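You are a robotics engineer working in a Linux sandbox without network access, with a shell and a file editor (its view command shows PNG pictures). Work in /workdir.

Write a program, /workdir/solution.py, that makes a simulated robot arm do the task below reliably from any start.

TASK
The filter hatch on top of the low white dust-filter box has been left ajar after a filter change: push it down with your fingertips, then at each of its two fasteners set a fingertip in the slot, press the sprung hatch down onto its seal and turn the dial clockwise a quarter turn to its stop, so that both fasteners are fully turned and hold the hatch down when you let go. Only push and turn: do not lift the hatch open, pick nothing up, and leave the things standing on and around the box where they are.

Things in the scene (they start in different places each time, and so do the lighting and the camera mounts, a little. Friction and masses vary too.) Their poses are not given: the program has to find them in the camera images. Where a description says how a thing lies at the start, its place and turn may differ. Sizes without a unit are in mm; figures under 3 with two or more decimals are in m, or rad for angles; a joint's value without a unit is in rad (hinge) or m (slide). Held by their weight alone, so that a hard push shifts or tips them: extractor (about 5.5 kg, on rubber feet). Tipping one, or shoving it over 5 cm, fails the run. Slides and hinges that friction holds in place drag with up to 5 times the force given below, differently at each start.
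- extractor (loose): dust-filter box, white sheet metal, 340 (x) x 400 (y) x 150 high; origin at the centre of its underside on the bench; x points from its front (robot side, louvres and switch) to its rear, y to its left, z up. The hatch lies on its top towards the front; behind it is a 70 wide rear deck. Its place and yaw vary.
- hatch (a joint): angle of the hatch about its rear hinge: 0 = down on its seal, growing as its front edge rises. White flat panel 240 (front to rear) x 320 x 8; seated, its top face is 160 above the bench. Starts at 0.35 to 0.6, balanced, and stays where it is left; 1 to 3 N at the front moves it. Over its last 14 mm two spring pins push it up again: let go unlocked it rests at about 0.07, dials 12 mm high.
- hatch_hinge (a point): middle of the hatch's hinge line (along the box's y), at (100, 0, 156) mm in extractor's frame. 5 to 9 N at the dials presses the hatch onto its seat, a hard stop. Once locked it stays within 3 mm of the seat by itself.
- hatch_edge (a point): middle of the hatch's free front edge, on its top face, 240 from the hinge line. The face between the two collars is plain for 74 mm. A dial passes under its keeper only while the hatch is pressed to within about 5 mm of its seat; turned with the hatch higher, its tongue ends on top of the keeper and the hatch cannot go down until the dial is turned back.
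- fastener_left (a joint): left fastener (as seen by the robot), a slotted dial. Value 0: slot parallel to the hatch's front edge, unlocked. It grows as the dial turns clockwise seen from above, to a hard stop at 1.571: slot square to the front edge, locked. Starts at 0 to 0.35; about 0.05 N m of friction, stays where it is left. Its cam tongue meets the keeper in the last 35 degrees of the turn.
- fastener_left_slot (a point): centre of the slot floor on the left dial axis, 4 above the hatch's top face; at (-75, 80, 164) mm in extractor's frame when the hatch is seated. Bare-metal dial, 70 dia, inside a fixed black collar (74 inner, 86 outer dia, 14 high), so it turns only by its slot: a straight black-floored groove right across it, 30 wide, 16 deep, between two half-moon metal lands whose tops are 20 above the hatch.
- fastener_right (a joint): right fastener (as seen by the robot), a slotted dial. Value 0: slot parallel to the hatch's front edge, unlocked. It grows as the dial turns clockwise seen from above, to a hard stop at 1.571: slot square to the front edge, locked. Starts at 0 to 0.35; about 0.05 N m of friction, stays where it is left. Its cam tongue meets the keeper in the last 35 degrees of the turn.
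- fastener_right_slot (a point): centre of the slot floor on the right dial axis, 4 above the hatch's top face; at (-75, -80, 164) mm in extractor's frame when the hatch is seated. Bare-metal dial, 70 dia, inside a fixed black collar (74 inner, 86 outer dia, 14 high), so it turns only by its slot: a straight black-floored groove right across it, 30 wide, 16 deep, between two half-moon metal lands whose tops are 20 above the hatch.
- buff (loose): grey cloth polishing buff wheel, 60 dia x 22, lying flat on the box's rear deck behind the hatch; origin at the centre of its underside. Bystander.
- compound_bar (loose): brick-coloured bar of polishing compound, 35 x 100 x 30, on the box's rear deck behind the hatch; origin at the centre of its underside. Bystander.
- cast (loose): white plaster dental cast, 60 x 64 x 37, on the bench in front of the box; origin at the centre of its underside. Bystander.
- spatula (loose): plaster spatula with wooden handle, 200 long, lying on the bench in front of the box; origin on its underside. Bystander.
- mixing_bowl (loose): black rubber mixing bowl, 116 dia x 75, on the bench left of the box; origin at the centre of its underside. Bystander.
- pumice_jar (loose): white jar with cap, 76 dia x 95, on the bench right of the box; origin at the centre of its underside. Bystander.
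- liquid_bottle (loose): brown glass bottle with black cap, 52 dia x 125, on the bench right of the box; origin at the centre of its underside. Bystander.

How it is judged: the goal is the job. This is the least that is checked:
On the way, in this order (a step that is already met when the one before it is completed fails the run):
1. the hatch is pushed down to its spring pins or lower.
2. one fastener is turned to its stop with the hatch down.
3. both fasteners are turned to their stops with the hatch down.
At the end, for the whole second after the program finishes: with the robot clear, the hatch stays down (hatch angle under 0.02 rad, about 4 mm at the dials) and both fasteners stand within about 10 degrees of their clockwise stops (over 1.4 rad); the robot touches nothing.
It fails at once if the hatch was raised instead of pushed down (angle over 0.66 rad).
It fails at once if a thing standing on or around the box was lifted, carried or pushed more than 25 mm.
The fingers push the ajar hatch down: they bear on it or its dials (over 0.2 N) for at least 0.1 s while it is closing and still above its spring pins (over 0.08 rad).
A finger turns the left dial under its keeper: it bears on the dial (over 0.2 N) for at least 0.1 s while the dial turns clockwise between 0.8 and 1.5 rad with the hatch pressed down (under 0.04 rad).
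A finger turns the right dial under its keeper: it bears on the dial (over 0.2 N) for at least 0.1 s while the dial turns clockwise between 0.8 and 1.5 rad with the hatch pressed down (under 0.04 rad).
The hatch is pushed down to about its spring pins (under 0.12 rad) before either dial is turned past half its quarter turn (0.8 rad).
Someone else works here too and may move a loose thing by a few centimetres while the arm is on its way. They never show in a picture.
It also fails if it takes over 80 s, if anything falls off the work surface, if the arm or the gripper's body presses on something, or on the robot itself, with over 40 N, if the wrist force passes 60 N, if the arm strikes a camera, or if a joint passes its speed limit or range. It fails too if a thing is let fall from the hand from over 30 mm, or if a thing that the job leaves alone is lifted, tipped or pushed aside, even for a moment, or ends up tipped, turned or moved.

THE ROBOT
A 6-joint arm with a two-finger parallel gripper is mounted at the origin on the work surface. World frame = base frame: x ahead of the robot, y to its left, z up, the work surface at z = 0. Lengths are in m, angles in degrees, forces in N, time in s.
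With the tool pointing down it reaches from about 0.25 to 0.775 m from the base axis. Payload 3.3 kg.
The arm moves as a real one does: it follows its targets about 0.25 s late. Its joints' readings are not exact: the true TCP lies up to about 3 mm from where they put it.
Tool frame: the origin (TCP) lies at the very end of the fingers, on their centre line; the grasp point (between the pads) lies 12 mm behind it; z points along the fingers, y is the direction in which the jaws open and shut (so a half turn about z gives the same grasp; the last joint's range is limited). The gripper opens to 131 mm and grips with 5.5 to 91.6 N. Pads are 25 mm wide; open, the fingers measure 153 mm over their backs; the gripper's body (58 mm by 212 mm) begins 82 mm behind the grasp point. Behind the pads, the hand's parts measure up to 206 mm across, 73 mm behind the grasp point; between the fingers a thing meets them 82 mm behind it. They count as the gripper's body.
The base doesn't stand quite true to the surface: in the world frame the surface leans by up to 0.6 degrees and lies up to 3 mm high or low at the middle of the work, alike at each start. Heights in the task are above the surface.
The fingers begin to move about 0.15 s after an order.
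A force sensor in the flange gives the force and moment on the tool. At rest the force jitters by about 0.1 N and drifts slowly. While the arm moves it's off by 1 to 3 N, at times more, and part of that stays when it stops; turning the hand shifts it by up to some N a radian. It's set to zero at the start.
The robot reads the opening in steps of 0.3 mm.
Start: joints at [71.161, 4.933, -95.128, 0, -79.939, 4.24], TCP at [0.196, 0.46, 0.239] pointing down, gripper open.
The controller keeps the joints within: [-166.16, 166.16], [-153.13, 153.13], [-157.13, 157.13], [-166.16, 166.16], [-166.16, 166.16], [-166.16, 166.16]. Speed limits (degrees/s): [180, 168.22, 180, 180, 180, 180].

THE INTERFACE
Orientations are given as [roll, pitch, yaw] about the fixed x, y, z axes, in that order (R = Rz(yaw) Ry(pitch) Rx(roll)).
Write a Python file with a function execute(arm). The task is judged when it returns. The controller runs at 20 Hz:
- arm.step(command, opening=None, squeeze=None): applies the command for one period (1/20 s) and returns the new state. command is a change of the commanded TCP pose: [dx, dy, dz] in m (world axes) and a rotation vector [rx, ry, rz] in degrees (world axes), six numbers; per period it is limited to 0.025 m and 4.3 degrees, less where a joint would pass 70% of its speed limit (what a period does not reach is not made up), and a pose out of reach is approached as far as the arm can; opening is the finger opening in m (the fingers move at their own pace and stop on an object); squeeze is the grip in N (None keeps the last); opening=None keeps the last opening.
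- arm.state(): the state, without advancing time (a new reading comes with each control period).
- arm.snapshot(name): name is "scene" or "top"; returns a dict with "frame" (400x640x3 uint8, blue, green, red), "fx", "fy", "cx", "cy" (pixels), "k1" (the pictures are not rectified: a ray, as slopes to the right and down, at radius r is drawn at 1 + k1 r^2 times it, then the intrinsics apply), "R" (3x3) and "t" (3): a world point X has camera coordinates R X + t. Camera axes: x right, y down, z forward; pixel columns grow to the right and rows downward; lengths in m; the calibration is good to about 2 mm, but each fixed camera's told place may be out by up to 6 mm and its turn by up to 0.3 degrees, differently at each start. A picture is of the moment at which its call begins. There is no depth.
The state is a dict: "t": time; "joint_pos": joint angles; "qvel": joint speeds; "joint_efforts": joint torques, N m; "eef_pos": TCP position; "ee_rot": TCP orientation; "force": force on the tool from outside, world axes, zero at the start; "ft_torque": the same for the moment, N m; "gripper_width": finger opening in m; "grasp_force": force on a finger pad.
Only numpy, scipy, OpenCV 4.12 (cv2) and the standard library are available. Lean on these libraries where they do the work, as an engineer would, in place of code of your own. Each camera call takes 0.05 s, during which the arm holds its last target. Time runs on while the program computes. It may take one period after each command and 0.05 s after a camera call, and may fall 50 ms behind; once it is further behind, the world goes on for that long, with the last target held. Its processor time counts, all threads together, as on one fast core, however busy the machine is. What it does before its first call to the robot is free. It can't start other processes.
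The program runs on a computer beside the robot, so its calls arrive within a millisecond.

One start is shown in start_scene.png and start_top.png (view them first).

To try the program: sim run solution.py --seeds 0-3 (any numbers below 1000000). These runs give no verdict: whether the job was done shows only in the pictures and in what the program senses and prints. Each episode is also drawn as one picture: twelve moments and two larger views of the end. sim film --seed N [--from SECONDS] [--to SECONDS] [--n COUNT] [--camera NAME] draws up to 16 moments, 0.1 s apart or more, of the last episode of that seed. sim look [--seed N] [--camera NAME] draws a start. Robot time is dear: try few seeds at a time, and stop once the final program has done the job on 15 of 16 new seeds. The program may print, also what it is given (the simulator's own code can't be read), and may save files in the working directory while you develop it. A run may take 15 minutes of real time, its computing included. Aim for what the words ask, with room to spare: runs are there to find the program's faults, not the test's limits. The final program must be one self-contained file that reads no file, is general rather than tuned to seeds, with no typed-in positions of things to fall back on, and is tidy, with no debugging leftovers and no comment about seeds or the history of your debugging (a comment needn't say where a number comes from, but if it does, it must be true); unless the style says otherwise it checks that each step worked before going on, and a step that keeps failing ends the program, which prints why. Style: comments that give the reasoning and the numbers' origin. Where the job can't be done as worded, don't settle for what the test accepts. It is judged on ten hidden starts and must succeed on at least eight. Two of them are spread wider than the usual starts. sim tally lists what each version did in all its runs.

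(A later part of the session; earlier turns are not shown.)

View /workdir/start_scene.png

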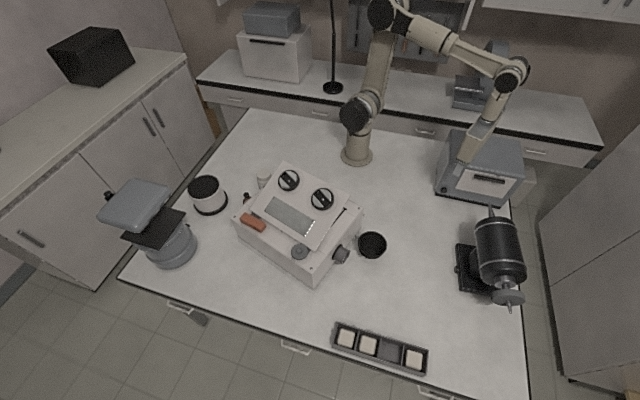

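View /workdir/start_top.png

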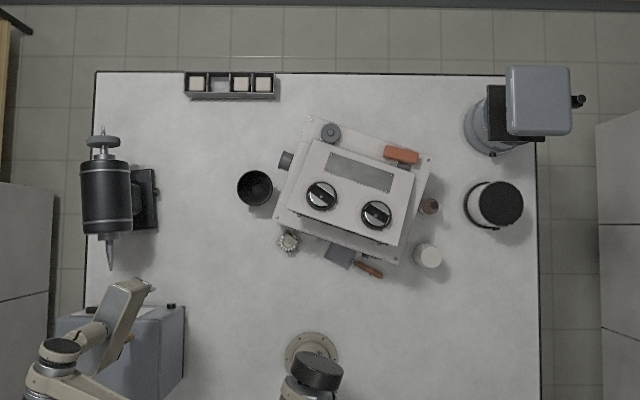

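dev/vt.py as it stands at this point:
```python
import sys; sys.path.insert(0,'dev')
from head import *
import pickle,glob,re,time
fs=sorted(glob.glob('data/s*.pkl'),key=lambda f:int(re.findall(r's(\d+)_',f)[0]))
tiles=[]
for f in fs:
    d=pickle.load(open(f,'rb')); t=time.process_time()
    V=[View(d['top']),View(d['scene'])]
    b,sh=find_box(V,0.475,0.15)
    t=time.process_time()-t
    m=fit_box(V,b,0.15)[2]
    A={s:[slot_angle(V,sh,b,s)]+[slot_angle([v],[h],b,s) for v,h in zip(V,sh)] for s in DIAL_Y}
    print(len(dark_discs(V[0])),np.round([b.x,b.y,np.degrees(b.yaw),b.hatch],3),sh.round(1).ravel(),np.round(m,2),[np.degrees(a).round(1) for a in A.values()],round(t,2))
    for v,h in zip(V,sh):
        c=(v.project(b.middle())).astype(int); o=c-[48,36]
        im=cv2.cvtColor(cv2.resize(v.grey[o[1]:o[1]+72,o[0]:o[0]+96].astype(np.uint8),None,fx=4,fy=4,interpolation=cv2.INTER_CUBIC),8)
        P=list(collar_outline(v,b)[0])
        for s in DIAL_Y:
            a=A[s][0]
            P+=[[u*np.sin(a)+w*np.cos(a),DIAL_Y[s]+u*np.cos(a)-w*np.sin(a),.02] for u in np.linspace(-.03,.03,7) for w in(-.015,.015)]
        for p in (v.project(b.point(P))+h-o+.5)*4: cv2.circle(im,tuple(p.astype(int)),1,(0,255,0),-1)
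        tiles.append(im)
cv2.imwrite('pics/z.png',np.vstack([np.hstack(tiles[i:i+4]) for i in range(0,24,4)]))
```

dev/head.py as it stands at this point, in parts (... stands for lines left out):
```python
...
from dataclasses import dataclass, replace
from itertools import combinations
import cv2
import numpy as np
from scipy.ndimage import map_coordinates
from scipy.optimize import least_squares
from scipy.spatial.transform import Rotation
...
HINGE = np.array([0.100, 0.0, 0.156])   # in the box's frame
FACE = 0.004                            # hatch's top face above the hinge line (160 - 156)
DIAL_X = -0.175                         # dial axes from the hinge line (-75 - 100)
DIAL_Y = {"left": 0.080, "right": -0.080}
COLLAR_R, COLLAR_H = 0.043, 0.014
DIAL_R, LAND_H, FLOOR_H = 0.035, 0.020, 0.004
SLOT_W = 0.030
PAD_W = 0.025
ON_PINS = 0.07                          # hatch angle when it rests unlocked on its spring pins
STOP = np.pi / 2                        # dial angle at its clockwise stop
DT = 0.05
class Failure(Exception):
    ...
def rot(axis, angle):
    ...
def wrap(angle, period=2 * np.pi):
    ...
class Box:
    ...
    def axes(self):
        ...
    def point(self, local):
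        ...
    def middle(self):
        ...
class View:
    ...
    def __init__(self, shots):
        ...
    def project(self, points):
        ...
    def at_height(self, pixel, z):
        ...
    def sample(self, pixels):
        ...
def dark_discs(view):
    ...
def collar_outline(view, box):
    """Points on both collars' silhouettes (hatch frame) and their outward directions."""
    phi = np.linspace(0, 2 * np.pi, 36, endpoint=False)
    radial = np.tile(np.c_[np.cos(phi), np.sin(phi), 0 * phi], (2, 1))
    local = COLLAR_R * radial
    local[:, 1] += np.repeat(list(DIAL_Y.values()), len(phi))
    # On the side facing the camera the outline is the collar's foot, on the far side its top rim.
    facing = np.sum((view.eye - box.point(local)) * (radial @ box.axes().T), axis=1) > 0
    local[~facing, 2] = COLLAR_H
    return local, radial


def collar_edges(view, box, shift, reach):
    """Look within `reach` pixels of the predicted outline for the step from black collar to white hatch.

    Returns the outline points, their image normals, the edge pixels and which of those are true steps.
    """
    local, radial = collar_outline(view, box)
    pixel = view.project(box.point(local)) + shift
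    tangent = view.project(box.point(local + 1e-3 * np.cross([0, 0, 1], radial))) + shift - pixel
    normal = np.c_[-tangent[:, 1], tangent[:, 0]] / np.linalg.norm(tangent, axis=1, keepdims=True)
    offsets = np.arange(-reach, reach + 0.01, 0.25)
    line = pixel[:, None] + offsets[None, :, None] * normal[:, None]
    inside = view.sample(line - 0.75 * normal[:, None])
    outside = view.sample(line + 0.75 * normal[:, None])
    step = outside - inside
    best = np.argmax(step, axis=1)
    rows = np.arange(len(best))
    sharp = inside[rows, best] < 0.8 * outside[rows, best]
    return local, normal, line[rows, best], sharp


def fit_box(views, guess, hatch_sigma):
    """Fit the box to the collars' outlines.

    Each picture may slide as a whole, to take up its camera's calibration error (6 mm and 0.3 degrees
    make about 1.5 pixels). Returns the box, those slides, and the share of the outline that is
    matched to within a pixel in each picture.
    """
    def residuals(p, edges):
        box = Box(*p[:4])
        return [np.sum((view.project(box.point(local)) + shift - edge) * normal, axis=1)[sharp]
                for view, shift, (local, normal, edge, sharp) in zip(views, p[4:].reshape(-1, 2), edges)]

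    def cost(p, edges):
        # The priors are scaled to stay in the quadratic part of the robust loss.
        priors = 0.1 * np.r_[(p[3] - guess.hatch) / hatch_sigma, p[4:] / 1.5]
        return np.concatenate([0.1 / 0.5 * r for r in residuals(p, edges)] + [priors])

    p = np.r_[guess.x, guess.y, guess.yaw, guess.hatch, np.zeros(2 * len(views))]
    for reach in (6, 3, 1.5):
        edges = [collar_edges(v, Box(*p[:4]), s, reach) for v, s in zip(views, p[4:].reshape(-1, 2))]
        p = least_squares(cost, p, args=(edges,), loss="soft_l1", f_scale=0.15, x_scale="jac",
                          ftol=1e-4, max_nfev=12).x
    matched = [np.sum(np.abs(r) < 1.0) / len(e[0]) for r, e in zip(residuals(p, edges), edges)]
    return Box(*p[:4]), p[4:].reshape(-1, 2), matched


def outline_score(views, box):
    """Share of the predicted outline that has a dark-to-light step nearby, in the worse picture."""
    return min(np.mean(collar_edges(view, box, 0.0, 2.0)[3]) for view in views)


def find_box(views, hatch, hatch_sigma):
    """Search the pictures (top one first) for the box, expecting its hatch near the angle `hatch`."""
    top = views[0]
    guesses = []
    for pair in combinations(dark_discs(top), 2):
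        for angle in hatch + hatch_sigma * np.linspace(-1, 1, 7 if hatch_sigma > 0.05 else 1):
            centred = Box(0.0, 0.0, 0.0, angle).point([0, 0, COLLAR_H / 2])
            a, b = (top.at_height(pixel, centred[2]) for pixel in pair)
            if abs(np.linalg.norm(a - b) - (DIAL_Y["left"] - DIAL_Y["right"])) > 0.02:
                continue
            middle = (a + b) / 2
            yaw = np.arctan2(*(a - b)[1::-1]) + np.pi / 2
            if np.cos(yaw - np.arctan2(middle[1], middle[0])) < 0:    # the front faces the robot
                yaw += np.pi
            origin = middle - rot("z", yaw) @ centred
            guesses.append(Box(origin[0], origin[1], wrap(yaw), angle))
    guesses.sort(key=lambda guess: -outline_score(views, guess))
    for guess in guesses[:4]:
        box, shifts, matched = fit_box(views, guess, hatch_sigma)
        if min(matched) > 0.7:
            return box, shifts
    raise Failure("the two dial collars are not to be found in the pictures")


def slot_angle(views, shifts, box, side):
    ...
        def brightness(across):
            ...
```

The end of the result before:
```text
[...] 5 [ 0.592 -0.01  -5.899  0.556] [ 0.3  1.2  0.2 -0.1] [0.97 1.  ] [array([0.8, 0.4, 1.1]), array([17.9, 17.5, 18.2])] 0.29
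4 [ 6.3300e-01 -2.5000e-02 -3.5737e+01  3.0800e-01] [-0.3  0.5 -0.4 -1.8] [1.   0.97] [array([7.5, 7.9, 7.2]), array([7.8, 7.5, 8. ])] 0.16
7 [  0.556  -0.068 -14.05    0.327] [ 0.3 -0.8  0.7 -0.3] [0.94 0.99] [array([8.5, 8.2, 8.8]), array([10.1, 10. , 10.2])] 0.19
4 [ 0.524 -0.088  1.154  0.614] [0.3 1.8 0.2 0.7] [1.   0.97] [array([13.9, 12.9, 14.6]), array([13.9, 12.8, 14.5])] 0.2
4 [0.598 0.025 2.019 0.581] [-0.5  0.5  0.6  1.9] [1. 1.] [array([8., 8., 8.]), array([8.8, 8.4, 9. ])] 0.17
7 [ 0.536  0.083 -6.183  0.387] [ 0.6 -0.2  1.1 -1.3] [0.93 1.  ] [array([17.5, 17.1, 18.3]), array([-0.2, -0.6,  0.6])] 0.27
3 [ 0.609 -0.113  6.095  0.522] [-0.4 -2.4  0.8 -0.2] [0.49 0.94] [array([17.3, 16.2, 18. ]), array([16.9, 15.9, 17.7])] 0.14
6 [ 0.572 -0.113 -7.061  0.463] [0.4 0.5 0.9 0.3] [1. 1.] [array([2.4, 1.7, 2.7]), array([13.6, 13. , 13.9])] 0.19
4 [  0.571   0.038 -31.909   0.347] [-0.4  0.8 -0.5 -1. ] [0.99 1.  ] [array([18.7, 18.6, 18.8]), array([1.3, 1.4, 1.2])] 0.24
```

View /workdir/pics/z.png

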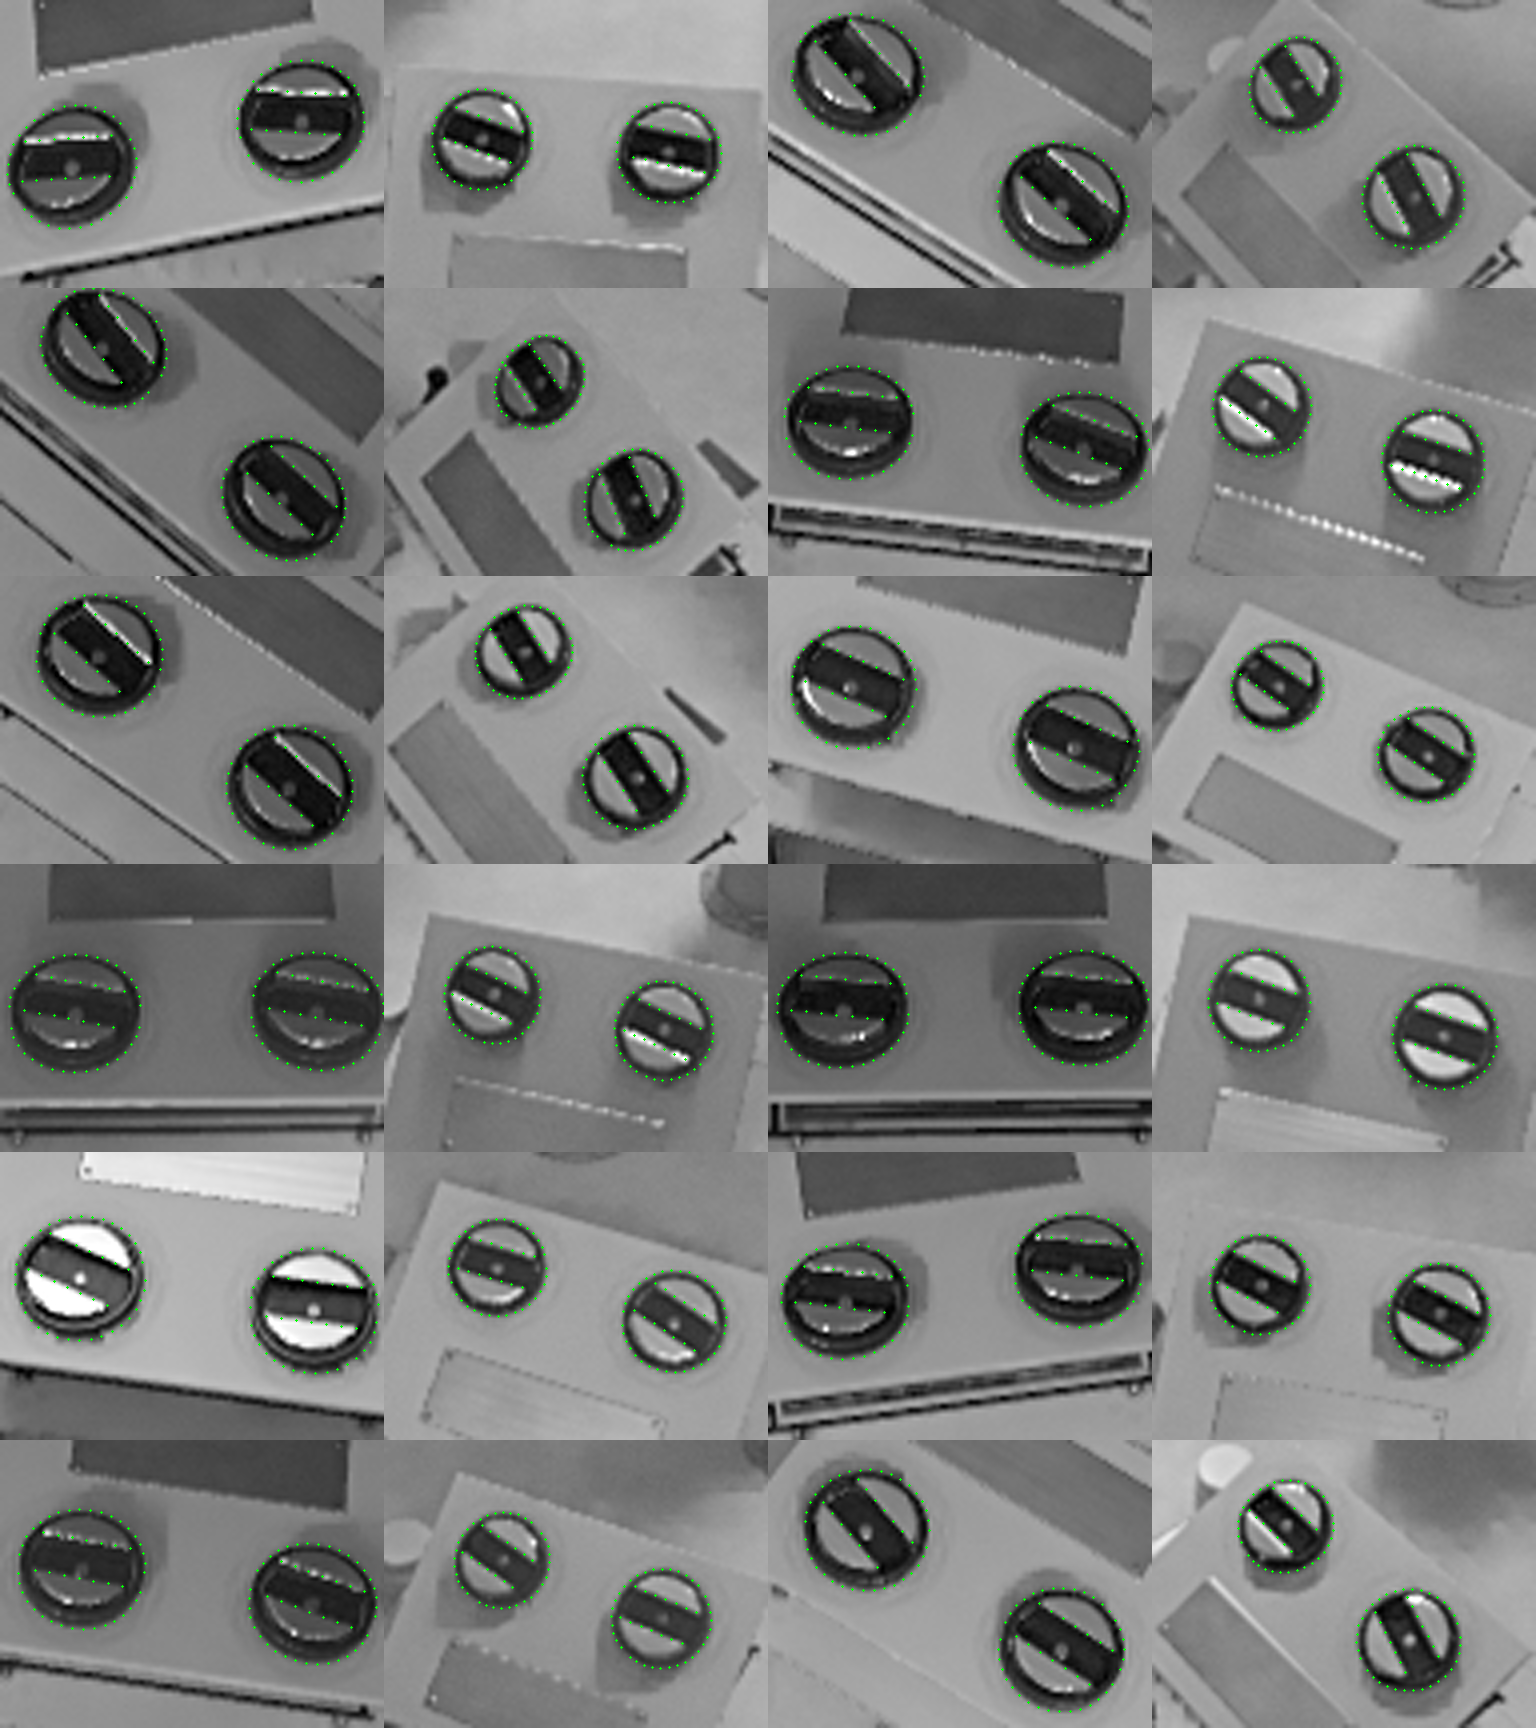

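```bash
cd /workdir; python3 - <<'E'
s=open('dev/head.py').read()
s=s.replace('''def collar_edges(view, box, shift, reach):
    """Look within `reach` pixels of the predicted outline for the step from black collar to white hatch.

    Returns the outline points, their image normals, the edge pixels and which of those are true steps.
    """
    local, radial = collar_outline(view, box)
    pixel = view.project(box.point(local)) + shift
    tangent = view.project(box.point(local + 1e-3 * np.cross([0, 0, 1], radial))) + shift - pixel
    normal = np.c_[-tangent[:, 1], tangent[:, 0]] / np.linalg.norm(tangent, axis=1, keepdims=True)
    offsets = np.arange(-reach, reach + 0.01, 0.25)
    line = pixel[:, None] + offsets[None, :, None] * normal[:, None]
''','''def best_slide(view, box, reach):
    """The slide (pixels) that lays the predicted outline on the clearest dark-to-light step, and its score."""
    _, pixel, normal = collar_outline(view, box)
    grid = np.arange(-reach, reach + 0.5)
    slides = np.stack(np.meshgrid(grid, grid), axis=-1).reshape(-1, 1, 2)
    ratio = (view.sample(pixel + slides + normal) + 10) / (view.sample(pixel + slides - normal) + 10)
    score = np.clip(np.log(ratio), -0.2, 0.5).mean(axis=1)    # clipped, so that every point has a like vote
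    return slides[np.argmax(score), 0], score.max()


def collar_edges(view, box, shift, reach):
    """Look within `reach` pixels of the predicted outline for the step from black collar to white hatch.

    Returns the outline points, their image normals, the edge pixels and which of those are true steps.
    """
    local, pixel, normal = collar_outline(view, box)
    offsets = np.arange(-reach, reach + 0.01, 0.25)
    line = (pixel + shift)[:, None] + offsets[None, :, None] * normal[:, None]
''')
s=s.replace('''(hatch frame) and their outward directions."""''','''(hatch frame), their pixels and their outward image normals."""''')
s=s.replace('''    return local, radial
''','''    pixel = view.project(box.point(local))
    tangent = view.project(box.point(local + 1e-3 * np.cross([0, 0, 1], radial))) - pixel
    normal = np.c_[-tangent[:, 1], tangent[:, 0]] / np.linalg.norm(tangent, axis=1, keepdims=True)
    return local, pixel, normal
''')
s=s.replace('''np.zeros(2 * len(views))]
    for reach in (6, 3, 1.5):''','''np.ravel([best_slide(v, guess, 7)[0] for v in views])]
    for reach in (2.5, 1.5):''')
a=s.index('def outline_score'); b=s.index('def find_box')
s=s[:a]+s[b:]
s=s.replace("-outline_score(views, guess))","-sum(best_slide(view, guess, 5)[1] for view in views))")
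open('dev/head.py','w').write(s)
E
python3 dev/vt.py
cat dev/head.py > dev/exp.py; cat >> dev/exp.py <<'E'

import pickle
def execute(arm):
    L=[]
    look=lambda:[View([arm.snapshot(n) for _ in range(3)]) for n in('top','scene')]
    s=arm.state(); cmd=np.r_[s['eef_pos'],np.radians(s['ee_rot'][2])]
    tag=['']
    def step(d,op=None):
        nonlocal s
        cmd[:]+=d
        s=arm.step([*d[:3],0,0,np.degrees(d[3])],opening=op,squeeze=20 if op is not None else None)
        L.append((tag[0],np.r_[s['t'],cmd,s['eef_pos'],s['ee_rot'],s['force'],s['ft_torque'],s['gripper_width'],s['joint_pos']]))
    def go(p,yaw,T,op=None):
        D=np.r_[p,yaw]-cmd; u=np.linspace(0,1,int(T/DT)+1); u=u*u*(3-2*u)
        for k in np.diff(u): step(D*k,op)
    def hold(T,op=None):
        for _ in range(int(T/DT)): step(np.zeros(4),op)
    def guard(d,v,dist,F):
        f0=s['force'].copy()
        for _ in range(int(dist/v/DT)):
            step(np.r_[d*v*DT,0])
            if -(s['force']-f0)@d>F: break
    V=look(); b,sh=find_box(V,.475,.15); print(b,sh)
    go([*cmd[:2],.38],cmd[3],1,0.0)
    go([*b.middle()[:2],.38],b.yaw,2.5)
    go(b.middle()+[0,0,.05],b.yaw,1); hold(.6)
    V=look(); print(fit_box(V[1:],b,.01)); cv2.imwrite('pics/hover.png',np.vstack([v.grey for v in V]))
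    tag[0]='push'; f0=s['force'].copy()
    go(b.middle()+[0,0,.015],b.yaw,.7)
    for a in np.arange(b.hatch,.12,-.008): go(replace(b,hatch=a).middle()+[0,0,.015],b.yaw,DT)
    b=replace(b,hatch=.07)
    tag[0]='seat'; guard(np.array([0,0,-1.]),.008,.05,12); hold(1)
    tag[0]='up'; go(cmd[:3]+[0,0,.020],b.yaw,2); hold(.7)
    tag[0]='probe'; Y=b.axes()[:,1]; guard(Y,.008,.04,4); hold(1); 
    tag[0]='back'; go(cmd[:3]-Y*.005,b.yaw,1);go(cmd[:3]-Y*.03,b.yaw,.7); hold(.6)
    tag[0]='probe2'; guard(-Y,.008,.04,4); hold(1); go(cmd[:3]+Y*.005,b.yaw,1)
    go(cmd[:3]+[0,0,.05],b.yaw,1)
    pickle.dump(L,open('dev/log.pkl','wb')); print(b,b.middle())
E
sim run dev/exp.py --seeds 0
cat > dev/pl.py <<'E'
import pickle,numpy as np,sys
np.set_printoptions(suppress=True,linewidth=200,precision=2)
L=pickle.load(open('dev/log.pkl','rb'))
for i,(t,r) in enumerate(L):
    if i%(3 if t else 6)==0: print(t,round(r[0],2),r[1:4]*1e3,(r[5:8]-r[1:4])*1e3,r[11:14],r[14:17],round(r[17]*1e3,1))
E
python3 dev/pl.py; ls pics
```

```text
8 [ 0.549  0.156 10.251  0.392] [-1.7  0.4 -1.2  0.4] [1. 1.] [array([ 8.6, 10.1,  7.9]), array([16.5, 17.1, 15.9])] 0.44
3 [ 5.5700e-01 -2.1000e-02 -3.2814e+01  5.6400e-01] [-1.5 -1.1  1.3 -1.6] [1.   0.99] [array([18.2, 18.6, 17.8]), array([11. , 10.9, 11.1])] 0.18
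7 [  0.589  -0.116 -39.126   0.504] [-1.3 -2.3  2.2  1.2] [1. 1.] [array([14. , 14.3, 13.7]), array([3.5, 4.1, 2.7])] 0.3
5 [ 0.592 -0.01  -5.923  0.556] [ 0.2  1.2  0.2 -0.1] [0.99 1.  ] [array([0.7, 0.4, 1.1]), array([17.9, 17.4, 18.2])] 0.23
4 [ 6.3400e-01 -2.5000e-02 -3.5699e+01  3.0400e-01] [-0.3  0.6 -0.3 -1.9] [1.   0.99] [array([7.5, 7.8, 7.2]), array([7.8, 7.6, 8. ])] 0.21
7 [  0.556  -0.068 -14.031   0.329] [ 0.2 -0.9  0.7 -0.2] [0.94 0.99] [array([8.5, 8.2, 8.9]), array([10.1, 10. , 10.2])] 0.33
4 [ 0.523 -0.088  1.2    0.612] [0.2 1.1 0.2 1. ] [1.   0.97] [array([14. , 12.9, 14.7]), array([14. , 12.8, 14.6])] 0.26
4 [0.598 0.024 2.022 0.581] [-0.6  0.4  0.6  2. ] [1. 1.] [array([8., 8., 8.]), array([8.8, 8.4, 9. ])] 0.3
7 [ 0.537  0.083 -6.207  0.382] [ 0.8 -0.1  1.1 -1.6] [0.93 1.  ] [array([17.4, 17. , 18.3]), array([-0.3, -0.6,  0.6])] 0.55
3 [ 0.61  -0.114  6.116  0.518] [-0.5 -2.6  0.8 -0.2] [1.   0.97] [array([17.3, 16.1, 18. ]), array([16.9, 15.8, 17.8])] 0.2
6 [ 0.571 -0.113 -7.034  0.471] [0.4 0.5 0.9 0.5] [1. 1.] [array([2.4, 1.8, 2.8]), array([13.7, 13.2, 13.9])] 0.19
4 [  0.571   0.038 -31.917   0.355] [-0.3  0.8 -0.6 -0.7] [0.99 1.  ] [array([18.7, 18.6, 18.8]), array([1.3, 1.4, 1.2])] 0.17
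seed 0: ran (33.05 s)
  peaks (forces smoothed over 0.04 s; joint_speed as a share of its limit): {'wrist_N': 23.85, 'joint_speed': 0.25}
  printed:
    [ WARN:0@23.377] global loadsave.cpp:1063 imwrite_ Unsupported depth image for selected encoder is fallbacked to CV_8U.
    Box(x=np.float64(0.5572622339863209), y=np.float64(-0.02065165440647342), yaw=np.float64(-0.5727052203019948), hatch=np.float64(0.5642277961004226)) [[-1.4821027  -1.14019785]
     [ 1.2658375  -1.57166925]]
    (Box(x=np.float64(0.5486016352328785), y=np.float64(-0.017534678771488926), yaw=np.float64(-0.5725787937446011), hatch=np.float64(0.5631597901670254)), array([[-0.44420239,  0.09559708]]), [np.float64(0.9305555555555556)])
    Box(x=np.float64(0.5572622339863209), y=np.float64(-0.02065165440647342), yaw=np.float64(-0.5727052203019948), hatch=0.07) [0.4948247  0.01960756 0.1722302 ]
seed 0 drawn, picture: /workdir/pics/film_13_0.png
1 run
 0.35 [195.88 459.78 239.11] [-0.    0.   -1.04] [0.11 0.23 0.08] [-0.01 -0.01  0.  ] 131.1
 0.65 [195.88 459.78 278.07] [ -0.27  -0.79 -32.98] [-0.2   0.62 -0.99] [ 0.01 -0.01 -0.01] 94.4
 0.95 [195.88 459.78 340.01] [  0.3    0.86 -47.46] [-0.58 -0.65 -1.03] [-0.    0.01 -0.  ] 24.3
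 1.25 [195.88 459.78 378.97] [  0.45   1.31 -28.97] [-0.46 -0.13  0.24] [-0.02  0.02  0.02] 0.6
 1.55 [204.92 447.02 380.  ] [-8.7  12.07 -2.17] [-0.77  0.59  0.31] [0.03 0.05 0.  ] 0.6
 1.85 [235.89 403.32 380.  ] [-23.58  35.47  -0.41] [ 0.33  0.75 -0.58] [0.05 0.02 0.02] 0.6
 2.15 [282.49 337.58 380.  ] [-35.46  52.43   0.81] [ 0.04  1.2  -0.66] [ 0.05 -0.01  0.  ] 0.6
 2.45 [338.02 259.24 380.  ] [-42.32  63.27   1.03] [ 1.65  0.39 -0.5 ] [-0.01 -0.05 -0.03] 0.6
 2.75 [395.77 177.75 380.  ] [-44.26  66.65   1.09] [ 3.95 -0.69 -0.81] [-0.03 -0.15 -0.02] 0.6
 3.05 [449.07 102.55 380.  ] [-44.2   60.78   1.03] [ 4.22 -4.53  0.25] [-0.14 -0.16 -0.05] 0.6
 3.35 [491.2   43.11 380.  ] [-36.86  48.5    1.21] [ 3.59 -6.36  0.14] [-0.2  -0.14 -0.06] 0.6
 3.65 [515.48   8.86 380.  ] [-22.6   28.2    1.16] [ 3.35 -5.85 -0.64] [-0.23 -0.16 -0.05] 0.6
 3.95 [518.82   4.13 375.32] [-4.2   5.77  5.12] [ 3.55 -6.43 -0.2 ] [-0.23 -0.15 -0.06] 0.6
 4.25 [518.82   4.13 347.24] [ 0.16  1.21 24.13] [ 4.43 -7.13  1.27] [-0.24 -0.17 -0.08] 0.6
 4.55 [518.82   4.13 315.  ] [ 0.24  0.46 23.26] [ 4.17 -6.   -0.41] [-0.22 -0.13 -0.07] 0.6
 4.85 [518.82   4.13 302.96] [-0.    0.27  9.39] [ 3.78 -7.34 -0.53] [-0.24 -0.14 -0.06] 0.6
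 5.15 [518.82   4.13 302.96] [0.23 0.25 1.67] [ 3.07 -6.96 -0.07] [-0.23 -0.12 -0.06] 0.6
push 5.75 [518.82   4.13 300.73] [0.14 0.24 2.69] [ 3.54 -7.03  0.18] [-0.24 -0.12 -0.09] 0.6
push 5.9 [518.82   4.13 291.41] [ 0.32  0.25 10.65] [ 3.61 -7.29  0.81] [-0.24 -0.12 -0.07] 0.6
push 6.05 [518.82   4.13 279.51] [ 0.3   0.25 16.76] [ 3.44 -6.55  0.49] [-0.21 -0.12 -0.06] 0.6
push 6.2 [518.82   4.13 270.19] [ 0.07  0.23 17.06] [ 4.12 -6.87  0.4 ] [-0.23 -0.14 -0.08] 0.6
push 6.35 [518.82   4.13 267.96] [-0.08  0.23 10.47] [ 3.76 -6.46  0.53] [-0.21 -0.13 -0.06] 0.6
push 6.5 [516.9    5.37 264.44] [ 1.78 -1.02  7.45] [ 3.28 -6.71  0.19] [-0.21 -0.13 -0.08] 0.6
push 6.65 [515.05   6.56 260.86] [ 2.81 -2.28  6.31] [ 3.94 -6.65  0.06] [-0.22 -0.14 -0.06] 0.6
push 6.8 [513.28   7.71 257.23] [ 2.88 -3.45  4.67] [ 3.06 -6.7   0.05] [-0.23 -0.1  -0.08] 0.6
push 6.95 [511.58   8.81 253.55] [ 2.87 -3.1   4.31] [ 3.78 -8.31  1.6 ] [-0.6  -0.21 -0.04] 0.6
push 7.1 [509.95   9.86 249.82] [ 3.   -2.43  5.76] [ 4.33 -7.89  1.15] [-0.58 -0.3  -0.06] 0.6
push 7.25 [508.4   10.86 246.05] [ 2.77 -1.89  6.32] [ 4.65 -8.39  0.07] [-0.62 -0.28 -0.04] 0.6
push 7.4 [506.92  11.81 242.23] [ 2.5  -1.64  6.45] [ 4.12 -8.74  1.44] [-0.61 -0.16 -0.06] 0.6
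push 7.55 [505.52  12.71 238.37] [ 2.28 -1.48  6.56] [ 3.83 -7.51  1.7 ] [-0.48 -0.03 -0.05] 0.6
push 7.7 [504.2   13.56 234.48] [ 2.2  -1.33  6.66] [ 3.26 -6.91  1.6 ] [-0.33  0.06 -0.06] 0.6
push 7.85 [502.96  14.36 230.54] [ 2.16 -1.22  6.74] [ 3.49 -6.79  2.12] [-0.24  0.05 -0.06] 0.6
push 8.0 [501.8   15.11 226.58] [ 2.08 -1.14  6.78] [ 2.84 -6.57  2.21] [-0.18  0.04 -0.06] 0.6
push 8.15 [500.72  15.81 222.58] [ 1.98 -1.09  6.84] [ 3.   -6.28  2.14] [-0.15  0.03 -0.06] 0.6
push 8.3 [499.72  16.45 218.55] [ 1.84 -1.03  6.87] [ 3.11 -6.49  2.23] [-0.13  0.04 -0.08] 0.6
push 8.45 [498.8   17.04 214.49] [ 1.7  -0.96  6.91] [ 2.72 -6.12  2.48] [-0.12  0.06 -0.07] 0.6
push 8.6 [497.97  17.58 210.41] [ 1.55 -0.86  6.94] [ 3.14 -6.8   1.65] [-0.16  0.07 -0.07] 0.6
push 8.75 [497.21  18.07 206.3 ] [ 1.38 -0.7   7.02] [ 3.21 -6.27  1.63] [-0.16  0.07 -0.07] 0.6
push 8.9 [496.54  18.5  202.18] [ 1.29 -0.59  7.29] [ 2.56 -6.66  1.57] [-0.17  0.09 -0.06] 0.6
push 9.05 [495.96  18.88 198.04] [ 1.21 -0.47  7.71] [ 2.01 -7.3   1.58] [-0.2   0.14 -0.07] 0.6
seat 9.2 [495.78  18.99 195.85] [ 0.84 -0.15  6.33] [ 2.77 -6.97  1.92] [-0.19  0.1  -0.08] 0.6
seat 9.35 [495.78  18.99 194.65] [0.48 0.12 4.91] [ 3.3  -6.44  1.97] [-0.15  0.1  -0.07] 0.6
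seat 9.5 [495.78  18.99 193.45] [0.39 0.22 3.59] [ 2.92 -6.28  1.25] [-0.11  0.06 -0.08] 0.6
seat 9.65 [495.78  18.99 192.25] [0.26 0.25 2.76] [ 2.8  -6.82  1.96] [-0.07  0.07 -0.08] 0.6
seat 9.8 [495.78  18.99 191.05] [0.18 0.24 2.5 ] [ 2.94 -6.45  1.69] [-0.07  0.06 -0.08] 0.6
seat 9.95 [495.78  18.99 189.85] [0.13 0.24 2.4 ] [ 2.86 -6.52  2.4 ] [-0.07  0.07 -0.08] 0.6
seat 10.1 [495.78  18.99 188.65] [0.11 0.23 2.36] [ 2.74 -6.26  2.4 ] [-0.07  0.08 -0.06] 0.6
seat 10.25 [495.78  18.99 187.45] [0.1  0.23 2.35] [ 2.59 -6.3   2.16] [-0.1   0.06 -0.07] 0.6
seat 10.4 [495.78  18.99 186.25] [0.09 0.23 2.33] [ 2.71 -6.06  1.97] [-0.08  0.09 -0.07] 0.6
seat 10.55 [495.78  18.99 185.05] [0.09 0.23 2.33] [ 2.79 -5.85  1.94] [-0.09  0.1  -0.07] 0.6
seat 10.7 [495.78  18.99 183.85] [0.1  0.23 2.34] [ 3.22 -6.09  2.14] [-0.08  0.09 -0.07] 0.6
seat 10.85 [495.78  18.99 182.65] [0.1  0.23 2.33] [ 2.52 -5.98  2.13] [-0.07  0.1  -0.07] 0.6
seat 11.0 [495.78  18.99 181.45] [0.1  0.23 2.34] [ 3.04 -5.84  1.33] [-0.07  0.11 -0.07] 0.6
seat 11.15 [495.78  18.99 180.25] [0.1  0.23 2.33] [ 2.32 -6.15  1.19] [-0.08  0.13 -0.07] 0.6
seat 11.3 [495.78  18.99 179.05] [0.1  0.23 2.34] [ 2.03 -6.34  1.43] [-0.08  0.14 -0.05] 0.6
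seat 11.45 [495.78  18.99 177.85] [0.1  0.24 2.33] [ 2.11 -6.08  1.15] [-0.09  0.12 -0.06] 0.6
seat 11.6 [495.78  18.99 176.65] [0.1  0.23 2.33] [ 2.2  -5.9   1.59] [-0.07  0.13 -0.07] 0.6
seat 11.75 [495.78  18.99 175.45] [0.1  0.23 2.33] [ 2.8  -6.44  1.71] [-0.08  0.12 -0.06] 0.6
seat 11.9 [495.78  18.99 174.25] [0.09 0.23 2.33] [ 3.27 -6.16  1.34] [-0.07  0.11 -0.07] 0.6
seat 12.05 [495.78  18.99 173.05] [0.1  0.23 2.34] [ 2.68 -6.14  1.14] [-0.1   0.12 -0.08] 0.6
seat 12.2 [495.78  18.99 171.85] [0.1  0.23 2.33] [ 2.89 -6.    1.59] [-0.07  0.14 -0.06] 0.6
seat 12.35 [495.78  18.99 170.65] [0.1  0.24 2.34] [ 2.54 -5.54  1.72] [-0.05  0.15 -0.08] 0.6
seat 12.5 [495.78  18.99 169.45] [0.09 0.24 2.33] [ 3.01 -5.73  1.89] [-0.08  0.13 -0.06] 0.6
seat 12.65 [495.78  18.99 168.25] [0.09 0.24 2.61] [ 1.58 -5.01  5.77] [ 0.11  0.45 -0.05] 0.6
seat 12.8 [495.78  18.99 167.05] [0.02 0.25 2.77] [ 1.15 -3.8   6.06] [ 0.29  0.56 -0.07] 0.6
seat 12.95 [495.78  18.99 165.85] [-0.06  0.3   2.77] [ 0.56 -4.67  6.55] [ 0.3   0.64 -0.08] 0.6
seat 13.1 [495.78  18.99 164.65] [-0.13  0.33  2.79] [ 0.59 -4.08  6.72] [ 0.36  0.71 -0.07] 0.6
seat 13.25 [495.78  18.99 163.45] [-0.18  0.34  2.82] [-0.29 -3.71  7.35] [ 0.52  0.82 -0.08] 0.6
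seat 13.4 [495.78  18.99 162.25] [-0.25  0.39  2.84] [-1.24 -3.67  7.8 ] [ 0.52  0.91 -0.07] 0.6
seat 13.55 [495.78  18.99 161.05] [-0.31  0.42  2.86] [-1.49 -3.19  8.12] [ 0.53  0.98 -0.07] 0.6
seat 13.7 [495.78  18.99 159.85] [-0.35  0.45  2.89] [-1.27 -3.89  8.31] [ 0.5   1.02 -0.07] 0.6
seat 13.85 [495.78  18.99 158.65] [-0.41  0.46  2.92] [-1.59 -2.79  9.08] [ 0.7   1.08 -0.06] 0.6
seat 14.0 [495.78  18.99 157.45] [-0.45  0.49  2.95] [-2.06 -2.34  9.78] [ 0.66  1.15 -0.06] 0.6
seat 14.15 [495.78  18.99 156.65] [-0.46  0.49  3.01] [-4.21 -1.68 15.7 ] [ 0.78  1.58 -0.07] 0.6
seat 14.3 [495.78  18.99 156.65] [-0.45  0.54  2.66] [-5.42 -3.43 19.79] [ 0.41  1.88 -0.05] 0.6
seat 14.45 [495.78  18.99 156.65] [-0.45  0.54  2.54] [-6.28 -3.67 21.23] [ 0.43  2.01 -0.06] 0.6
seat 14.6 [495.78  18.99 156.65] [-0.45  0.54  2.51] [-6.28 -3.33 21.82] [ 0.42  2.07 -0.06] 0.6
seat 14.75 [495.78  18.99 156.65] [-0.45  0.53  2.49] [-6.59 -3.72 21.84] [ 0.42  2.09 -0.06] 0.6
seat 14.9 [495.78  18.99 156.65] [-0.44  0.54  2.49] [-6.63 -3.7  21.88] [ 0.42  2.09 -0.07] 0.6
seat 15.05 [495.78  18.99 156.65] [-0.44  0.54  2.5 ] [-6.36 -3.68 21.98] [ 0.41  2.11 -0.05] 0.6
up 15.2 [495.78  18.99 156.8 ] [-0.44  0.54  2.34] [-6.69 -3.79 21.83] [ 0.42  2.1  -0.06] 0.6
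up 15.35 [495.78  18.99 157.51] [-0.44  0.54  1.63] [-6.51 -3.79 22.08] [ 0.43  2.1  -0.08] 0.6
up 15.5 [495.78  18.99 158.73] [-0.44  0.54  0.41] [-6.3  -3.81 21.7 ] [ 0.42  2.1  -0.04] 0.6
up 15.65 [495.78  18.99 160.36] [-0.44  0.54 -1.21] [-6.36 -3.82 21.83] [ 0.42  2.1  -0.07] 0.6
up 15.8 [495.78  18.99 162.29] [-0.45  0.53 -3.15] [-6.57 -3.61 21.75] [ 0.41  2.08 -0.05] 0.6
up 15.95 [495.78  18.99 164.42] [-0.51  0.53 -5.23] [-2.26 -3.19 18.13] [ 0.46  1.17 -0.06] 0.6
up 16.1 [495.78  18.99 166.65] [-0.53  0.53 -6.81] [ 1.33 -3.83 10.09] [ 0.34  0.45 -0.06] 0.6
up 16.25 [495.78  18.99 168.89] [-0.55  0.53 -8.19] [ 3.44 -4.74  5.96] [ 0.25 -0.07 -0.06] 0.6
up 16.4 [495.78  18.99 171.02] [-0.51  0.5  -8.45] [ 3.1  -5.92  4.83] [ 0.03 -0.15 -0.08] 0.6
up 16.55 [495.78  18.99 172.95] [-0.44  0.49 -7.66] [ 5.63 -6.31  3.15] [-0.23 -0.52 -0.08] 0.6
up 16.7 [495.78  18.99 174.57] [-0.22  0.49 -4.81] [ 4.48 -8.11  1.71] [-0.62 -0.41 -0.06] 0.6
up 16.85 [495.78  18.99 175.79] [-0.63  0.49 -3.26] [ 3.62 -6.42 -0.43] [-0.23 -0.11 -0.06] 0.6
up 17.0 [495.78  18.99 176.51] [-0.34  0.52 -1.97] [ 3.87 -7.31 -0.45] [-0.25 -0.13 -0.08] 0.6
up 17.15 [495.78  18.99 176.65] [-0.06  0.55 -0.63] [ 3.37 -6.87 -0.11] [-0.24 -0.14 -0.06] 0.6
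up 17.3 [495.78  18.99 176.65] [ 0.    0.55 -0.01] [ 3.5  -7.   -0.45] [-0.24 -0.14 -0.06] 0.6
up 17.45 [495.78  18.99 176.65] [0.02 0.56 0.21] [ 3.51 -7.08 -0.37] [-0.25 -0.13 -0.07] 0.6
up 17.6 [495.78  18.99 176.65] [0.07 0.35 0.34] [ 3.42 -7.42 -1.12] [-0.26 -0.12 -0.07] 0.6
up 17.75 [495.78  18.99 176.65] [0.08 0.34 0.38] [ 3.36 -7.12 -1.09] [-0.24 -0.11 -0.07] 0.6
probe 17.9 [496.43  20.   176.65] [-0.52 -0.66  0.44] [ 3.35 -6.93 -1.  ] [-0.25 -0.12 -0.06] 0.6
probe 18.05 [497.08  21.01 176.65] [-0.68 -1.6   0.93] [ 3.85 -7.2  -0.36] [-0.27 -0.14 -0.07] 0.6
probe 18.2 [497.73  22.02 176.65] [-0.58 -1.83  1.69] [ 3.41 -7.14 -0.98] [-0.25 -0.1  -0.08] 0.6
probe 18.35 [498.38  23.03 176.65] [-0.48 -1.6   2.37] [ 3.64 -7.55 -0.52] [-0.25 -0.11 -0.08] 0.6
probe 18.5 [499.03  24.03 176.65] [-0.68 -1.5   1.54] [ 3.54 -7.53  0.22] [-0.25 -0.13 -0.08] 0.6
probe 18.65 [499.68  25.04 176.65] [-0.87 -1.48  0.74] [ 3.53 -6.74 -0.36] [-0.23 -0.14 -0.07] 0.6
probe 18.8 [500.33  26.05 176.65] [-0.9  -1.47  0.54] [ 3.3  -6.75 -0.48] [-0.24 -0.12 -0.06] 0.6
probe 18.95 [500.98  27.06 176.65] [-0.91 -1.47  0.47] [ 3.97 -7.26 -0.47] [-0.26 -0.14 -0.07] 0.6
probe 19.1 [501.63  28.07 176.65] [-0.91 -1.47  0.45] [ 4.08 -7.27 -0.09] [-0.25 -0.14 -0.08] 0.6
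probe 19.25 [502.28  29.08 176.65] [-0.91 -1.47  0.44] [ 3.63 -6.67 -0.06] [-0.22 -0.14 -0.08] 0.6
probe 19.4 [502.93  30.09 176.65] [-0.92 -1.48  0.44] [ 3.12 -7.42 -0.73] [-0.26 -0.11 -0.08] 0.6
probe 19.55 [503.58  31.09 176.65] [-0.92 -1.47  0.44] [ 3.74 -6.79 -0.45] [-0.21 -0.14 -0.06] 0.6
probe 19.7 [504.23  32.1  176.65] [-0.92 -1.48  0.44] [ 3.82 -6.72 -0.1 ] [-0.23 -0.13 -0.07] 0.6
probe 19.85 [504.88  33.11 176.65] [-0.92 -1.48  0.43] [ 3.4  -6.91 -0.06] [-0.22 -0.13 -0.07] 0.6
probe 20.0 [505.53  34.12 176.65] [-0.92 -1.47  0.43] [ 3.63 -6.6   0.22] [-0.22 -0.13 -0.08] 0.6
probe 20.15 [506.18  35.13 176.65] [-0.91 -1.47  0.44] [ 3.83 -6.75  0.31] [-0.22 -0.14 -0.08] 0.6
probe 20.3 [506.83  36.14 176.65] [-0.91 -1.47  0.43] [ 3.46 -6.82  0.18] [-0.22 -0.12 -0.08] 0.6
probe 20.45 [507.48  37.15 176.65] [-0.91 -1.48  0.44] [ 3.78 -7.09 -0.19] [-0.26 -0.13 -0.08] 0.6
probe 20.6 [508.13  38.15 176.65] [-0.92 -1.47  0.44] [ 4.27 -7.09 -0.14] [-0.22 -0.15 -0.08] 0.6
probe 20.75 [508.79  39.16 176.65] [-0.91 -1.47  0.44] [ 3.89 -6.91  0.04] [-0.22 -0.14 -0.08] 0.6
probe 20.9 [509.44  40.17 176.65] [-0.92 -1.48  0.43] [ 3.53 -7.01 -0.31] [-0.24 -0.11 -0.07] 0.6
probe 21.05 [510.09  41.18 176.65] [-0.91 -1.48  0.43] [ 3.28 -6.97 -0.06] [-0.23 -0.13 -0.07] 0.6
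probe 21.2 [510.74  42.19 176.65] [-0.92 -1.48  0.43] [ 3.32 -6.75  0.34] [-0.22 -0.11 -0.07] 0.6
probe 21.35 [511.39  43.2  176.65] [-0.92 -1.47  0.43] [ 3.23 -6.84  0.36] [-0.22 -0.11 -0.07] 0.6
probe 21.5 [512.04  44.21 176.65] [-0.91 -1.47  0.43] [ 3.4  -6.36 -0.27] [-0.22 -0.12 -0.08] 0.6
probe 21.65 [512.69  45.21 176.65] [-0.92 -1.47  0.43] [ 3.64 -6.23 -0.48] [-0.23 -0.13 -0.06] 0.6
probe 21.8 [513.34  46.22 176.65] [-0.91 -1.48  0.43] [ 3.92 -6.35 -0.27] [-0.22 -0.13 -0.05] 0.6
probe 21.95 [513.99  47.23 176.65] [-1.22 -1.79  0.38] [  2.49 -12.01   1.05] [-1.36  0.1  -0.06] 0.6
probe 22.1 [513.99  47.23 176.65] [-1.16 -1.72  0.36] [  0.12 -14.18   2.78] [-1.84  0.6  -0.03] 0.6
probe 22.25 [513.99  47.23 176.65] [-1.14 -1.69  0.35] [ -0.8  -15.3    2.83] [-2.06  0.77 -0.02] 0.6
probe 22.4 [513.99  47.23 176.65] [-1.13 -1.69  0.35] [ -1.02 -15.37   3.14] [-2.11  0.83 -0.02] 0.6
probe 22.55 [513.99  47.23 176.65] [-1.13 -1.68  0.35] [ -1.07 -15.56   2.84] [-2.13  0.84 -0.02] 0.6
probe 22.7 [513.99  47.23 176.65] [-1.13 -1.68  0.35] [ -1.06 -15.4    2.98] [-2.13  0.86 -0.02] 0.6
probe 22.85 [513.99  47.23 176.65] [-1.13 -1.68  0.35] [ -0.88 -15.4    3.08] [-2.13  0.86 -0.02] 0.6
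back 23.0 [513.97  47.2  176.65] [-1.11 -1.65  0.35] [ -0.94 -15.58   3.13] [-2.13  0.87 -0.01] 0.6
back 23.15 [513.71  46.79 176.65] [-0.85 -1.25  0.35] [ -0.97 -15.44   3.  ] [-2.15  0.85 -0.02] 0.6
back 23.3 [513.22  46.05 176.65] [-0.37 -0.5   0.34] [ -0.96 -15.44   3.14] [-2.15  0.86  0.  ] 0.6
back 23.45 [512.63  45.13 176.65] [0.22 0.42 0.35] [ -1.09 -15.56   3.11] [-2.15  0.87 -0.03] 0.6
back 23.6 [512.04  44.21 176.65] [0.82 1.34 0.35] [ -0.66 -15.56   3.06] [-2.16  0.81 -0.02] 0.6
back 23.75 [511.56  43.47 176.65] [1.31 2.08 0.35] [ -0.92 -15.78   2.88] [-2.17  0.75 -0.03] 0.6
back 23.9 [511.3   43.06 176.65] [1.55 2.48 0.33] [  0.55 -15.61   3.4 ] [-2.13  0.53 -0.03] 0.6
back 24.05 [510.24  41.42 176.65] [2.48 4.   0.32] [  4.35 -11.59   0.94] [-1.29 -0.25 -0.07] 0.6
back 24.2 [505.91  34.71 176.65] [ 5.05  9.61 -0.08] [ 4.27 -6.49 -0.09] [-0.17 -0.17 -0.07] 0.6
back 24.35 [500.39  26.14 176.65] [ 7.26 12.74 -0.  ] [ 4.49 -6.52  0.23] [-0.21 -0.16 -0.07] 0.6
back 24.5 [496.06  19.42 176.65] [ 7.17 11.62  0.49] [ 3.23 -6.43 -0.45] [-0.22 -0.13 -0.06] 0.6
back 24.65 [495.02  17.82 176.65] [3.83 6.   0.65] [ 2.9  -6.36  0.32] [-0.22 -0.1  -0.06] 0.6
back 24.8 [495.02  17.82 176.65] [1.41 2.08 0.65] [ 3.28 -5.64  0.05] [-0.21 -0.12 -0.06] 0.6
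back 24.95 [495.02  17.82 176.65] [0.61 0.85 0.49] [ 3.69 -6.4  -0.35] [-0.21 -0.13 -0.06] 0.6
back 25.1 [495.02  17.82 176.65] [0.29 0.49 0.36] [ 3.55 -6.59 -0.35] [-0.23 -0.13 -0.07] 0.6
probe2 25.25 [494.59  17.14 176.65] [0.61 1.01 0.38] [ 3.89 -6.61 -0.44] [-0.21 -0.15 -0.08] 0.6
probe2 25.4 [493.94  16.13 176.65] [0.98 1.56 0.39] [ 4.04 -6.57 -0.26] [-0.23 -0.16 -0.08] 0.6
probe2 25.55 [493.29  15.13 176.65] [1.08 1.73 0.42] [ 3.67 -6.74  0.1 ] [-0.22 -0.14 -0.08] 0.6
probe2 25.7 [492.64  14.12 176.65] [1.12 1.78 0.43] [ 3.71 -6.68  0.57] [-0.22 -0.14 -0.07] 0.6
probe2 25.85 [491.99  13.11 176.65] [1.14 1.8  0.43] [ 3.67 -6.49  0.38] [-0.22 -0.14 -0.08] 0.6
probe2 26.0 [491.34  12.1  176.65] [1.15 1.8  0.43] [ 3.94 -6.36  0.71] [-0.22 -0.16 -0.06] 0.6
probe2 26.15 [490.69  11.09 176.65] [1.15 1.81 0.42] [ 3.95 -6.81  0.28] [-0.22 -0.14 -0.08] 0.6
probe2 26.3 [490.04  10.08 176.65] [1.15 1.81 0.43] [ 3.88 -6.44 -0.6 ] [-0.24 -0.14 -0.08] 0.6
probe2 26.45 [489.38   9.07 176.65] [1.15 1.82 0.42] [ 3.57 -6.84 -0.17] [-0.23 -0.14 -0.07] 0.6
probe2 26.6 [488.73   8.07 176.65] [1.16 1.82 0.43] [ 3.25 -6.92 -0.16] [-0.24 -0.13 -0.08] 0.6
probe2 26.75 [488.08   7.06 176.65] [1.15 1.82 0.42] [ 3.75 -6.97 -0.46] [-0.24 -0.12 -0.07] 0.6
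probe2 26.9 [487.43   6.05 176.65] [1.15 1.82 0.43] [ 3.41 -7.18 -0.31] [-0.24 -0.14 -0.07] 0.6
probe2 27.05 [486.78   5.04 176.65] [1.16 1.82 0.43] [ 3.74 -6.6  -0.31] [-0.23 -0.13 -0.08] 0.6
probe2 27.2 [486.13   4.03 176.65] [1.15 1.81 0.42] [ 3.75 -6.5  -0.25] [-0.21 -0.13 -0.09] 0.6
probe2 27.35 [485.48   3.02 176.65] [1.16 1.81 0.43] [ 4.31 -6.43 -0.73] [-0.23 -0.15 -0.07] 0.6
probe2 27.5 [484.83   2.02 176.65] [1.15 1.81 0.43] [ 4.24 -5.88 -0.02] [-0.21 -0.15 -0.07] 0.6
probe2 27.65 [484.18   1.01 176.65] [1.15 1.82 0.42] [ 3.77 -6.17 -0.17] [-0.22 -0.14 -0.06] 0.6
probe2 27.8 [483.53  -0.   176.65] [1.15 1.82 0.42] [ 3.58 -6.33 -0.05] [-0.22 -0.12 -0.06] 0.6
probe2 27.95 [482.88  -1.01 176.65] [1.15 1.81 0.43] [ 3.46 -6.58  0.17] [-0.22 -0.12 -0.07] 0.6
probe2 28.1 [482.23  -2.02 176.65] [1.15 1.82 0.42] [ 3.86 -6.31  0.23] [-0.21 -0.13 -0.07] 0.6
probe2 28.25 [481.58  -3.03 176.65] [1.15 1.81 0.42] [ 3.61 -6.36 -0.57] [-0.21 -0.12 -0.07] 0.6
probe2 28.4 [480.93  -4.04 176.65] [1.15 1.81 0.43] [ 3.98 -6.23  0.15] [-0.21 -0.14 -0.05] 0.6
probe2 28.55 [480.28  -5.04 176.65] [1.15 1.82 0.42] [ 4.18 -6.52 -0.35] [-0.22 -0.15 -0.08] 0.6
probe2 28.7 [479.63  -6.05 176.65] [1.42 2.2  0.45] [ 5.81 -3.93 -0.37] [ 0.26 -0.45 -0.06] 0.6
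probe2 28.85 [479.41  -6.39 176.65] [1.57 2.4  0.54] [ 8.36  0.49 -1.52] [ 1.18 -1.01 -0.08] 0.6
probe2 29.0 [479.41  -6.39 176.65] [1.56 2.35 0.62] [ 9.54  1.66 -1.57] [ 1.46 -1.25 -0.06] 0.6
probe2 29.15 [479.41  -6.39 176.65] [1.56 2.33 0.65] [ 9.65  1.95 -1.83] [ 1.57 -1.3  -0.08] 0.6
probe2 29.3 [479.41  -6.39 176.65] [1.56 2.33 0.67] [ 9.81  2.3  -2.01] [ 1.6  -1.35 -0.08] 0.6
probe2 29.45 [479.41  -6.39 176.65] [1.55 2.33 0.68] [ 9.47  2.42 -1.78] [ 1.61 -1.34 -0.09] 0.6
probe2 29.6 [479.41  -6.39 176.65] [1.56 2.33 0.67] [ 9.79  2.16 -1.73] [ 1.62 -1.36 -0.07] 0.6
probe2 29.75 [479.41  -6.39 176.65] [1.55 2.32 0.67] [ 9.92  2.42 -1.81] [ 1.64 -1.34 -0.07] 0.6
probe2 29.9 [479.58  -6.13 176.65] [1.39 2.08 0.67] [ 9.63  2.39 -1.83] [ 1.63 -1.34 -0.07] 0.6
probe2 30.05 [480.    -5.48 176.65] [0.97 1.42 0.67] [ 9.76  2.61 -1.86] [ 1.62 -1.35 -0.08] 0.6
probe2 30.2 [480.57  -4.6  176.65] [0.41 0.54 0.68] [ 9.7   2.29 -1.95] [ 1.63 -1.34 -0.08] 0.6
probe2 30.35 [481.17  -3.67 176.65] [-0.2  -0.4   0.67] [10.08  2.22 -2.14] [ 1.59 -1.39 -0.06] 0.6
probe2 30.5 [481.7   -2.84 176.65] [-0.72 -1.22  0.67] [10.42  1.94 -1.92] [ 1.56 -1.44 -0.06] 0.6
probe2 30.65 [482.05  -2.3  176.65] [-1.06 -1.71  0.68] [10.57  0.3  -1.9 ] [ 1.18 -1.47 -0.06] 0.6
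probe2 30.8 [482.12  -2.19 177.02] [-1.14 -1.69  0.32] [10.09 -3.92 -1.95] [ 0.31 -1.43 -0.03] 0.6
probe2 30.95 [482.12  -2.19 181.85] [-1.01 -1.57 -4.31] [ 3.89 -5.74 -0.28] [-0.07 -0.18 -0.07] 0.6
probe2 31.1 [482.12  -2.19 190.74] [ -0.47  -1.11 -10.29] [ 3.45 -6.55  0.28] [-0.21 -0.11 -0.06] 0.6
probe2 31.25 [482.12  -2.19 201.65] [ -0.19  -0.28 -15.84] [ 4.53 -6.44 -1.37] [-0.22 -0.16 -0.08] 0.6
probe2 31.4 [482.12  -2.19 212.57] [ -0.27   0.11 -18.68] [ 3.73 -6.69 -0.74] [-0.21 -0.15 -0.08] 0.6
probe2 31.55 [482.12  -2.19 221.45] [  0.2    0.24 -15.74] [ 3.43 -6.85  0.02] [-0.24 -0.11 -0.06] 0.6
probe2 31.7 [482.12  -2.19 226.29] [  0.39   0.27 -10.29] [ 4.08 -6.32 -0.27] [-0.21 -0.15 -0.07] 0.6
film_13_0.png
hover.png
look_1.png
m_scene.png
m_top.png
z.png
```

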